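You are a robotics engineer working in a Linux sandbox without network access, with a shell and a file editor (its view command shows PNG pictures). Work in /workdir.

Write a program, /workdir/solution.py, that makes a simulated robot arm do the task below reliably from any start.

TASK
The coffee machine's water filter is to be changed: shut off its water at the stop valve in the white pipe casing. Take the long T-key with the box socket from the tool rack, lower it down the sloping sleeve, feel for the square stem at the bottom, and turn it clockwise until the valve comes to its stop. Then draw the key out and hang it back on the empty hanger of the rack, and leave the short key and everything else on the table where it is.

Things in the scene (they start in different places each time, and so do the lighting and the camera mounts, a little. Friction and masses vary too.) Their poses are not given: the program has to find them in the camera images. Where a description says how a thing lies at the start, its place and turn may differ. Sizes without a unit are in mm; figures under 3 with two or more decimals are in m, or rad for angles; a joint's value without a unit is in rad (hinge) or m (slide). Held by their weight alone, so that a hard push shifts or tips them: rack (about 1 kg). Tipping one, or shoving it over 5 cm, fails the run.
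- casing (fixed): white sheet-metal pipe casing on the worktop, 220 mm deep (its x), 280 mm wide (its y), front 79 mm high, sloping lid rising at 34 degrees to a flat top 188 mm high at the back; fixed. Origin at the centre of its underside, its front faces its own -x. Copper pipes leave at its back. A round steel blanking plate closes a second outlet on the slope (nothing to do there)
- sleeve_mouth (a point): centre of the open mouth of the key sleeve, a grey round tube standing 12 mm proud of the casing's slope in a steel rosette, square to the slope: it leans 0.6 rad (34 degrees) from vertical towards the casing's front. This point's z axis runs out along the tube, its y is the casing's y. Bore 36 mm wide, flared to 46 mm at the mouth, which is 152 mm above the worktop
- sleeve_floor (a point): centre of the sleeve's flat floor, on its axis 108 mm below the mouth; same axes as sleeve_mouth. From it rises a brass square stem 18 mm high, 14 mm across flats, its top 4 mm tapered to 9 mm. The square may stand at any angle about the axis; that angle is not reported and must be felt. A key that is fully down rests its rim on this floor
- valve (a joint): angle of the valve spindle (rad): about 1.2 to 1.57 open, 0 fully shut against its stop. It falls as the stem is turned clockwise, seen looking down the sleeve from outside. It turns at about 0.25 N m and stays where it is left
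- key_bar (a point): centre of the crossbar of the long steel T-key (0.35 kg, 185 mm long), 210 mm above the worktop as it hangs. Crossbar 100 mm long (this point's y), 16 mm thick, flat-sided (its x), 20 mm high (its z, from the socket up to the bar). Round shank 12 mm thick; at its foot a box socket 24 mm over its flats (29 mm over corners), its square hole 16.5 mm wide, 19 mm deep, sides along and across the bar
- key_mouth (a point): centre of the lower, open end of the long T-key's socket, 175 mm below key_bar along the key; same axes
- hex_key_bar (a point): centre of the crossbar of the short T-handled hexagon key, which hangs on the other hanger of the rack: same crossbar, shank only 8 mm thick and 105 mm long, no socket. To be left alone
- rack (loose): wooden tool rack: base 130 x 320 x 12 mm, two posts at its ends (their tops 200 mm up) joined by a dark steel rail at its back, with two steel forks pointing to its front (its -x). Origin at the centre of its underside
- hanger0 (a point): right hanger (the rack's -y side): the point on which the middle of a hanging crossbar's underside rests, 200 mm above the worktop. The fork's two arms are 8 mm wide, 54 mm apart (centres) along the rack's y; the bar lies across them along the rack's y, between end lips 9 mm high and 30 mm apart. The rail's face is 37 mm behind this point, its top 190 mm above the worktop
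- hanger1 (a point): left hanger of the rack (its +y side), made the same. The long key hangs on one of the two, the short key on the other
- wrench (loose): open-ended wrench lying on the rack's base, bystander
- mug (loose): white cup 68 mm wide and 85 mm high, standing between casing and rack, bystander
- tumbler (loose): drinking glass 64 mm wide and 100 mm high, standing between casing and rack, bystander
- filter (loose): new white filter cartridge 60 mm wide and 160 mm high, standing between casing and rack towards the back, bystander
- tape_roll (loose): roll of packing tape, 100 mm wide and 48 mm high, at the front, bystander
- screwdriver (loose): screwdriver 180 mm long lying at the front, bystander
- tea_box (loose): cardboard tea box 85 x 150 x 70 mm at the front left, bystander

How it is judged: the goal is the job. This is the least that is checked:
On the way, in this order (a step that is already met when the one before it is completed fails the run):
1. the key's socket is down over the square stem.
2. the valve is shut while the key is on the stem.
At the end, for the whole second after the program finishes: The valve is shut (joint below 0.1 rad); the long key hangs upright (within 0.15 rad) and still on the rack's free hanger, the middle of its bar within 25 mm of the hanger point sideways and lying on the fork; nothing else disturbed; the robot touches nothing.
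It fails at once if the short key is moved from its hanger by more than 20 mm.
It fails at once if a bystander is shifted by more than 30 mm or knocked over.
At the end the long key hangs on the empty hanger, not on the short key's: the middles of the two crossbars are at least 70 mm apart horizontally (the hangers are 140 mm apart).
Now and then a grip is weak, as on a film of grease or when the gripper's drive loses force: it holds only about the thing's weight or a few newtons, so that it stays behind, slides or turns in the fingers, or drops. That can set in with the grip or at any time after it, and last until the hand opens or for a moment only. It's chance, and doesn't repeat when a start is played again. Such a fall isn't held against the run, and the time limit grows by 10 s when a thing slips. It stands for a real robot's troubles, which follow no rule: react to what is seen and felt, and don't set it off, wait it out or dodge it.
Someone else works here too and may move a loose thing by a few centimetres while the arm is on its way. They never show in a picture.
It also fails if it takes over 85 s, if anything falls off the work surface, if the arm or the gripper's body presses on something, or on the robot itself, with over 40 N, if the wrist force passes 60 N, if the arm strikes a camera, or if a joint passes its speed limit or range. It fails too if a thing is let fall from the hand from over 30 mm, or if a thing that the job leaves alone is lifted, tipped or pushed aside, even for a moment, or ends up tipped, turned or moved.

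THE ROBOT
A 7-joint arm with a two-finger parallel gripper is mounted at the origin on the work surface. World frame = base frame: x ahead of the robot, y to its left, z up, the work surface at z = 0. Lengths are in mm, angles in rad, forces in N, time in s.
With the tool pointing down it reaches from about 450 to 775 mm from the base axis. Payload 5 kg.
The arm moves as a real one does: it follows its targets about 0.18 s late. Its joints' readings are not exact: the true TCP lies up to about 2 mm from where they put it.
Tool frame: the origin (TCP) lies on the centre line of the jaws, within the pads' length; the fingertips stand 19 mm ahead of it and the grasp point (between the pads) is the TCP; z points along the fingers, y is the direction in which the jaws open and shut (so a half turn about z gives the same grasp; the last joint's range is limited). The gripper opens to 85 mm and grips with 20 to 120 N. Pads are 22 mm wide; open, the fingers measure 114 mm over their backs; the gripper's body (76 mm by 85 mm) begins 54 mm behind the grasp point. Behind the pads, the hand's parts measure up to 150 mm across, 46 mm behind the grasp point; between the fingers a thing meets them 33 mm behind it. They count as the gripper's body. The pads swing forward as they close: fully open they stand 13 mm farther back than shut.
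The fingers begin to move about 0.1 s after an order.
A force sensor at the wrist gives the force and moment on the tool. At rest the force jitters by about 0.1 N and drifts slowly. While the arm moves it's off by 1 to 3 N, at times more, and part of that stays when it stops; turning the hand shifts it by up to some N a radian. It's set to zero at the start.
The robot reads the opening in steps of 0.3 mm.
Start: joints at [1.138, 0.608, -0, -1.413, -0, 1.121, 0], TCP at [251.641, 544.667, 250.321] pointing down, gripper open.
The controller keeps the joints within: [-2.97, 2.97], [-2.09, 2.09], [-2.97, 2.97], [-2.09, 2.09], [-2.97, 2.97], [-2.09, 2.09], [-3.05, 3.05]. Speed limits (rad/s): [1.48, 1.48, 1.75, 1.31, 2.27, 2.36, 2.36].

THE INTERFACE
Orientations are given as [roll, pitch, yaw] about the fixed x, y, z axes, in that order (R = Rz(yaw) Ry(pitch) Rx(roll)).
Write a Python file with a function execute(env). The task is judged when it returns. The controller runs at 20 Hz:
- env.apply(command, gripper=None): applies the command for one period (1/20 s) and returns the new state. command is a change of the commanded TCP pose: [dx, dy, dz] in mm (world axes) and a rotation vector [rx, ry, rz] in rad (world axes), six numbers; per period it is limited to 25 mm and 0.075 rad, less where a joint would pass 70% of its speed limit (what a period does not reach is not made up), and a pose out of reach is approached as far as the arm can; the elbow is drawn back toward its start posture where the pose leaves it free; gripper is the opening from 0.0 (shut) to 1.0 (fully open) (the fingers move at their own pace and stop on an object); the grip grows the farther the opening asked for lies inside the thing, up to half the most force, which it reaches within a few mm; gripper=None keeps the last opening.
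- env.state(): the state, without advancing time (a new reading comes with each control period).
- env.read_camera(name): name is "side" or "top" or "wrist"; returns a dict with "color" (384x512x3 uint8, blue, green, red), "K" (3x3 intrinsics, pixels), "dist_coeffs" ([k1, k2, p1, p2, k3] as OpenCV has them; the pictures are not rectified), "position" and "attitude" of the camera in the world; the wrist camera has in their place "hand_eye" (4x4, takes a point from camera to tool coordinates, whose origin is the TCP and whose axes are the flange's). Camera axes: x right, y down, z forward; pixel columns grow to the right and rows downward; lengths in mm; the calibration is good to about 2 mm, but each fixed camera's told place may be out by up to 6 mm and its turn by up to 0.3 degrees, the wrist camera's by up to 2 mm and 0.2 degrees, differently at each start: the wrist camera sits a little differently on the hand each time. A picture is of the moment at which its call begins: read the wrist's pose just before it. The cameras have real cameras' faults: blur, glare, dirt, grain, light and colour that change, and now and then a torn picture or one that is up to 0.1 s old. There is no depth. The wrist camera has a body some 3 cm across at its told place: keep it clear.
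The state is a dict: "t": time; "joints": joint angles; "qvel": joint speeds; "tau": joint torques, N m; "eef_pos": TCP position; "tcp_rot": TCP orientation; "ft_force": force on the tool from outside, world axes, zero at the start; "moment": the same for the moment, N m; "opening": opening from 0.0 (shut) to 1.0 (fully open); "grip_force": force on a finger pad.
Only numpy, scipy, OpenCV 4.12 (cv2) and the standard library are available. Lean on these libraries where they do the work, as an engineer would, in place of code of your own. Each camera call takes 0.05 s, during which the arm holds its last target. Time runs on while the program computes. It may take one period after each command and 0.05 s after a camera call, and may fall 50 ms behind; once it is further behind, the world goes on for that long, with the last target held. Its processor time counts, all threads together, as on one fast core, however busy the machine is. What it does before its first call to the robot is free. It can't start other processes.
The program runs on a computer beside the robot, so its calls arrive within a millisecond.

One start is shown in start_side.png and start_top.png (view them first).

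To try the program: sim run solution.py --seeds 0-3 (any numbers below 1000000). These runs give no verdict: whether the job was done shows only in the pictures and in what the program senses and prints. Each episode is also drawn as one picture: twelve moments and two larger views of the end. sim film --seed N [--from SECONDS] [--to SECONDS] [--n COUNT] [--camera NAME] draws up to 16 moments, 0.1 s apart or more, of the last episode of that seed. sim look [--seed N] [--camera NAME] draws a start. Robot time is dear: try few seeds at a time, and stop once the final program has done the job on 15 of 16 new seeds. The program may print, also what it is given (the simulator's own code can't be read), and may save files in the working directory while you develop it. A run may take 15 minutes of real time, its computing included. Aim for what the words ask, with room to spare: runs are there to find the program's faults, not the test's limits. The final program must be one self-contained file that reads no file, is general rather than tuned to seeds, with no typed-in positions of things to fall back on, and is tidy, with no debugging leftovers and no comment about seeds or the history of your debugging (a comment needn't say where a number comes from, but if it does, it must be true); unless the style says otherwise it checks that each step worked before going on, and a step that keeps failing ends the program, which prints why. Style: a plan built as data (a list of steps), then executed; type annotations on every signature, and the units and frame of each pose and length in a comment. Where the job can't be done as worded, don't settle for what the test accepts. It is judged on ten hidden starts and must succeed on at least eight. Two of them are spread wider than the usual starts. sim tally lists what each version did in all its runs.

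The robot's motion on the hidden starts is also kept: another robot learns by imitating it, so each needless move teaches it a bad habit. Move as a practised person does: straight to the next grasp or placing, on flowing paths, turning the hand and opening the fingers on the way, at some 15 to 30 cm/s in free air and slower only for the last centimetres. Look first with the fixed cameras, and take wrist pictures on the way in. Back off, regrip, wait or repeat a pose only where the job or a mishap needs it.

```bash
cd /workdir; ls -la; sim --help; nproc; python3 -V
```

View /workdir/start_side.png

View /workdir/start_top.png

```text
total 464
drwxr-xr-x  3 agent agent   4096 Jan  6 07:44 .
drwxr-xr-x 23 root  root    4096 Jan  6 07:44 ..
drwxr-xr-x  2 agent agent   4096 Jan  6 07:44 pics
-rw-r--r--  1 agent agent 196771 Jan  1  1970 start_side.png
-rw-r--r--  1 agent agent 258580 Jan  1  1970 start_top.png
usage: sim [-h] {run,look,film,tally} ...

positional arguments:
  {run,look,film,tally}

options:
  -h, --help            show this help message and exit
4
Python 3.13.15
```

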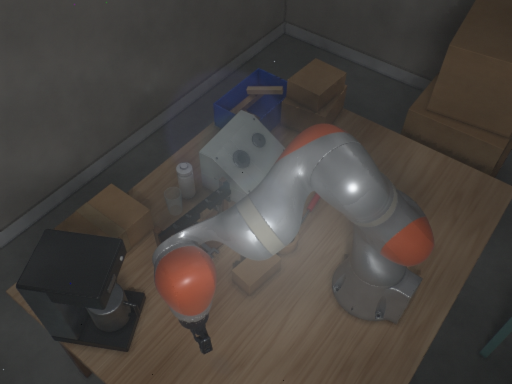

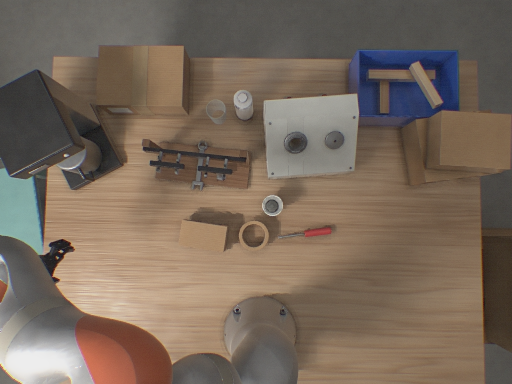

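```bash
cd /workdir; for c in run look film tally; do sim $c --help; done; ls pics; sim tally; python3 -c "
import cv2,numpy,scipy;print(cv2.__version__,numpy.__version__,scipy.__version__)"; pip list 2>/dev/null
```

```bash
cd /workdir; python3 -c "
import cv2
a=cv2.imread('start_top.png');cv2.imwrite('z.png',cv2.resize(a[70:260,130:380],None,fx=5,fy=5,interpolation=cv2.INTER_CUBIC))"; time sim look --seed 1; sim look --seed 1 --camera wrist
```

View /workdir/z.png

```text
usage: sim run [-h] [--seeds SEEDS] [--film] program

positional arguments:
  program

options:
  -h, --help     show this help message and exit
  --seeds SEEDS
  --film
usage: sim look [-h] [--seed SEED] [--camera CAMERA]

options:
  -h, --help       show this help message and exit
  --seed SEED
  --camera CAMERA
usage: sim film [-h] [--seed SEED] [--from START] [--to STOP] [--n N]
                [--camera CAMERA]

options:
  -h, --help       show this help message and exit
  --seed SEED
  --from START
  --to STOP
  --n N
  --camera CAMERA
usage: sim tally [-h] [program]

positional arguments:
  program

options:
  -h, --help  show this help message and exit
no runs yet
4.12.0 2.3.5 1.16.1
```

```text
picture: /workdir/pics/look_1.png
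picture: /workdir/pics/look_2.png

real	0m2.091s
user	0m0.024s
sys	0m0.008s
```

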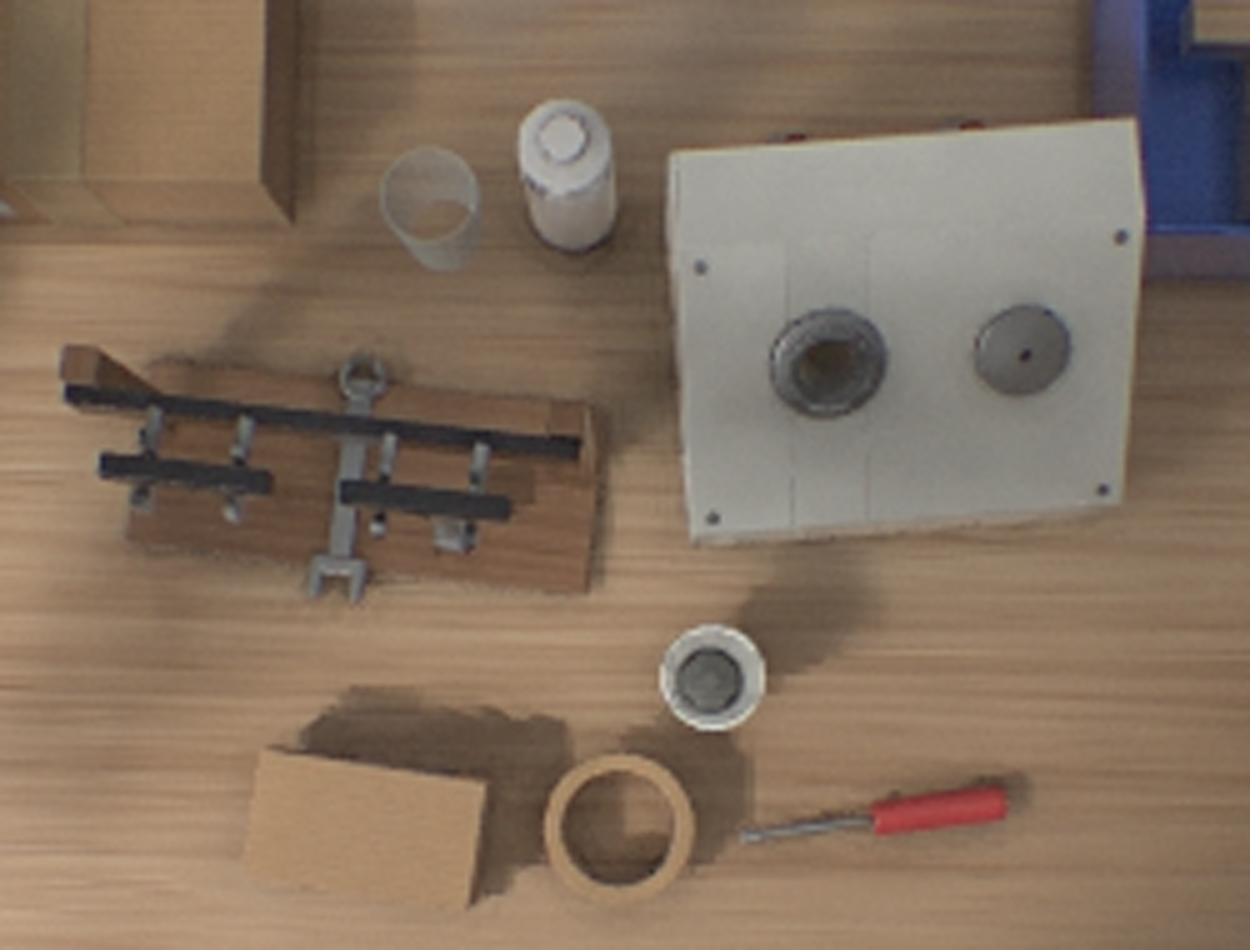

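View /workdir/pics/look_1.png

View /workdir/pics/look_2.png

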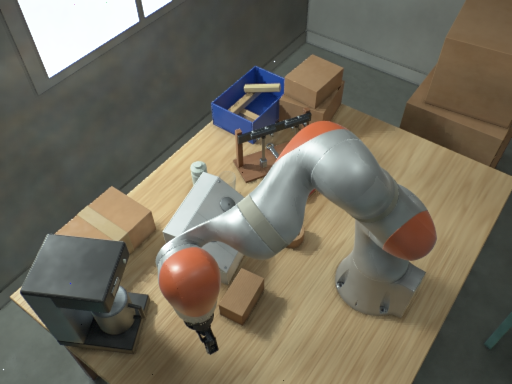

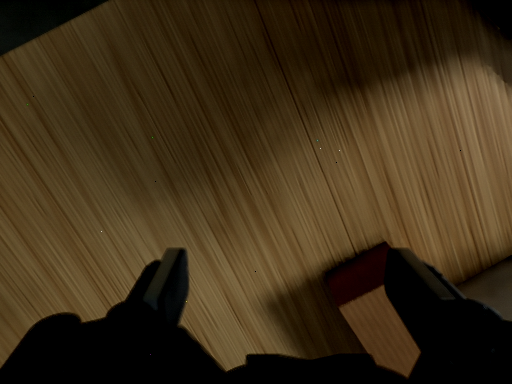

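```bash
cd /workdir; mkdir -p dev data; cat > dev/cap0.py <<'E'
import pickle, numpy as np, time, os
def execute(env):
    s=env.state()
    d={n:env.read_camera(n) for n in("top","side","wrist")}
    d['s']=s
    np.set_printoptions(precision=4,suppress=True)
    print(s)
    for n in("top","side","wrist"): print(n,{k:v for k,v in d[n].items() if k!='color'})
    pickle.dump(d,open('/workdir/data/start_%d.pkl'%time.time_ns(),'wb'))
E
time sim run dev/cap0.py --seeds 0-1; ls data pics
```

```bash
cd /workdir; mkdir -p looks; for i in $(seq 0 23); do p=$(sim look --seed $i --camera top | awk '{print $2}'); cp $p looks/top_$i.png; done; python3 -c "
import cv2,numpy as np
for k in range(2):
  im=[cv2.resize(cv2.imread(f'looks/top_{i}.png')[50:280,100:420],None,fx=1.5,fy=1.5,interpolation=cv2.INTER_CUBIC) for i in range(k*12,k*12+12)]
  cv2.imwrite(f'z{k}.png',np.vstack([np.hstack(im[r*4:r*4+4]) for r in range(3)]))"
```

```text
seed 0: ran (1.45 s)
  peaks (forces smoothed over 0.04 s; joint_speed as a share of its limit): {'wrist_N': 0.04, 'joint_speed': 0.0}
  printed:
    {'t': 0.0, 'joints': array([ 1.138 ,  0.6078,  0.    , -1.4132,  0.    ,  1.1206,  0.    ]), 'qvel': array([-0.0029, -0.0012, -0.0024, -0.0002,  0.0012,  0.0039,  0.0005]), 'tau': array([ -0.0172, -58.1598,  -0.4967,  23.9373,  -0.6487,  -0.0034,
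             0.0155]), 'eef_pos': array([251.6414, 544.671 , 250.3228]), 'tcp_rot': array([-3.1416, -0.    ,  1.138 ]), 'ft_force': array([0., 0., 0.]), 'moment': array([-0.0014, -0.0009, -0.0021]), 'grip_force': 0.0, 'opening': 0.9985128805620607}
    top {'K': array([[370.864,   0.   , 255.5  ],
           [  0.   , 370.864, 191.5  ],
           [  0.   ,   0.   ,   1.   ]]), 'dist_coeffs': array([-0.,  0.,  0.,  0.,  0.]), 'position': array([ 404.2379,    5.763 , 1278.4635]), 'attitude': array([-3.0698, -0.0021, -1.5781])}
    side {'K': array([[490.5813,   0.    , 251.0307],
           [  0.    , 490.464 , 193.836 ],
           [  0.    ,   0.    ,   1.    ]]), 'dist_coeffs': array([0., 0., 0., 0., 0.]), 'position': array([-177.6181,  871.2683, 1444.073 ]), 'attitude': array([-2.4472, -0.0118, -2.4753])}
    wrist {'K': array([[338.3467,   0.    , 255.18  ],
           [  0.    , 338.3467, 186.5933],
           [  0.    ,   0.    ,   1.    ]]), 'dist_coeffs': array([0.0232, 0.    , 0.    , 0.    , 0.    ]), 'hand_eye': array([[  -0.0002,   -0.9548,   -0.2972,   75.7481],
           [   1.    ,   -0.0002,    0.    ,  -15.0204],
           [  -0.0001,   -0.2972,    0.9548, -123.2493],
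           [   0.    ,    0.    ,    0.    ,    1.    ]])}
seed 1: ran (1.45 s)
  peaks (forces smoothed over 0.04 s; joint_speed as a share of its limit): {'wrist_N': 0.04, 'joint_speed': 0.0}
  printed:
    {'t': 0.0, 'joints': array([ 1.138 ,  0.6078,  0.    , -1.4132,  0.    ,  1.1206, -0.    ]), 'qvel': array([-0.0025, -0.0001,  0.0031,  0.0023,  0.0015,  0.0017,  0.0013]), 'tau': array([ -0.0149, -58.1428,  -0.4885,  23.9576,  -0.6335,   0.0031,
             0.0153]), 'eef_pos': array([251.6394, 544.6655, 250.3187]), 'tcp_rot': array([-3.1416,  0.    ,  1.138 ]), 'ft_force': array([0., 0., 0.]), 'moment': array([ 0.0021, -0.0048,  0.0014]), 'grip_force': 0.0, 'opening': 0.9985128805620607}
    top {'K': array([[370.864,   0.   , 255.5  ],
           [  0.   , 370.864, 191.5  ],
           [  0.   ,   0.   ,   1.   ]]), 'dist_coeffs': array([-0.,  0.,  0.,  0.,  0.]), 'position': array([ 386.7319,   16.3355, 1299.5229]), 'attitude': array([-3.06  ,  0.0024, -1.5909])}
    side {'K': array([[490.5813,   0.    , 251.0307],
           [  0.    , 490.464 , 193.836 ],
           [  0.    ,   0.    ,   1.    ]]), 'dist_coeffs': array([0., 0., 0., 0., 0.]), 'position': array([-178.0514,  885.5972, 1458.4913]), 'attitude': array([-2.4504,  0.0137, -2.5099])}
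    wrist {'K': array([[338.3467,   0.    , 255.18  ],
           [  0.    , 338.3467, 186.5933],
           [  0.    ,   0.    ,   1.    ]]), 'dist_coeffs': array([0.0232, 0.    , 0.    , 0.    , 0.    ]), 'hand_eye': array([[  -0.0002,   -0.9548,   -0.2972,   75.7482],
           [   1.    ,   -0.0002,    0.    ,  -15.0211],
           [  -0.0001,   -0.2972,    0.9548, -123.25  ],
           [   0.    ,    0.    ,    0.    ,    1.    ]])}
2 run
data:
start_1799221545547795607.pkl
start_1799221546458334678.pkl

pics:
look_1.png
look_2.png

real	0m3.596s
user	0m0.031s
sys	0m0.000s
```

View /workdir/z0.png

View /workdir/z1.png

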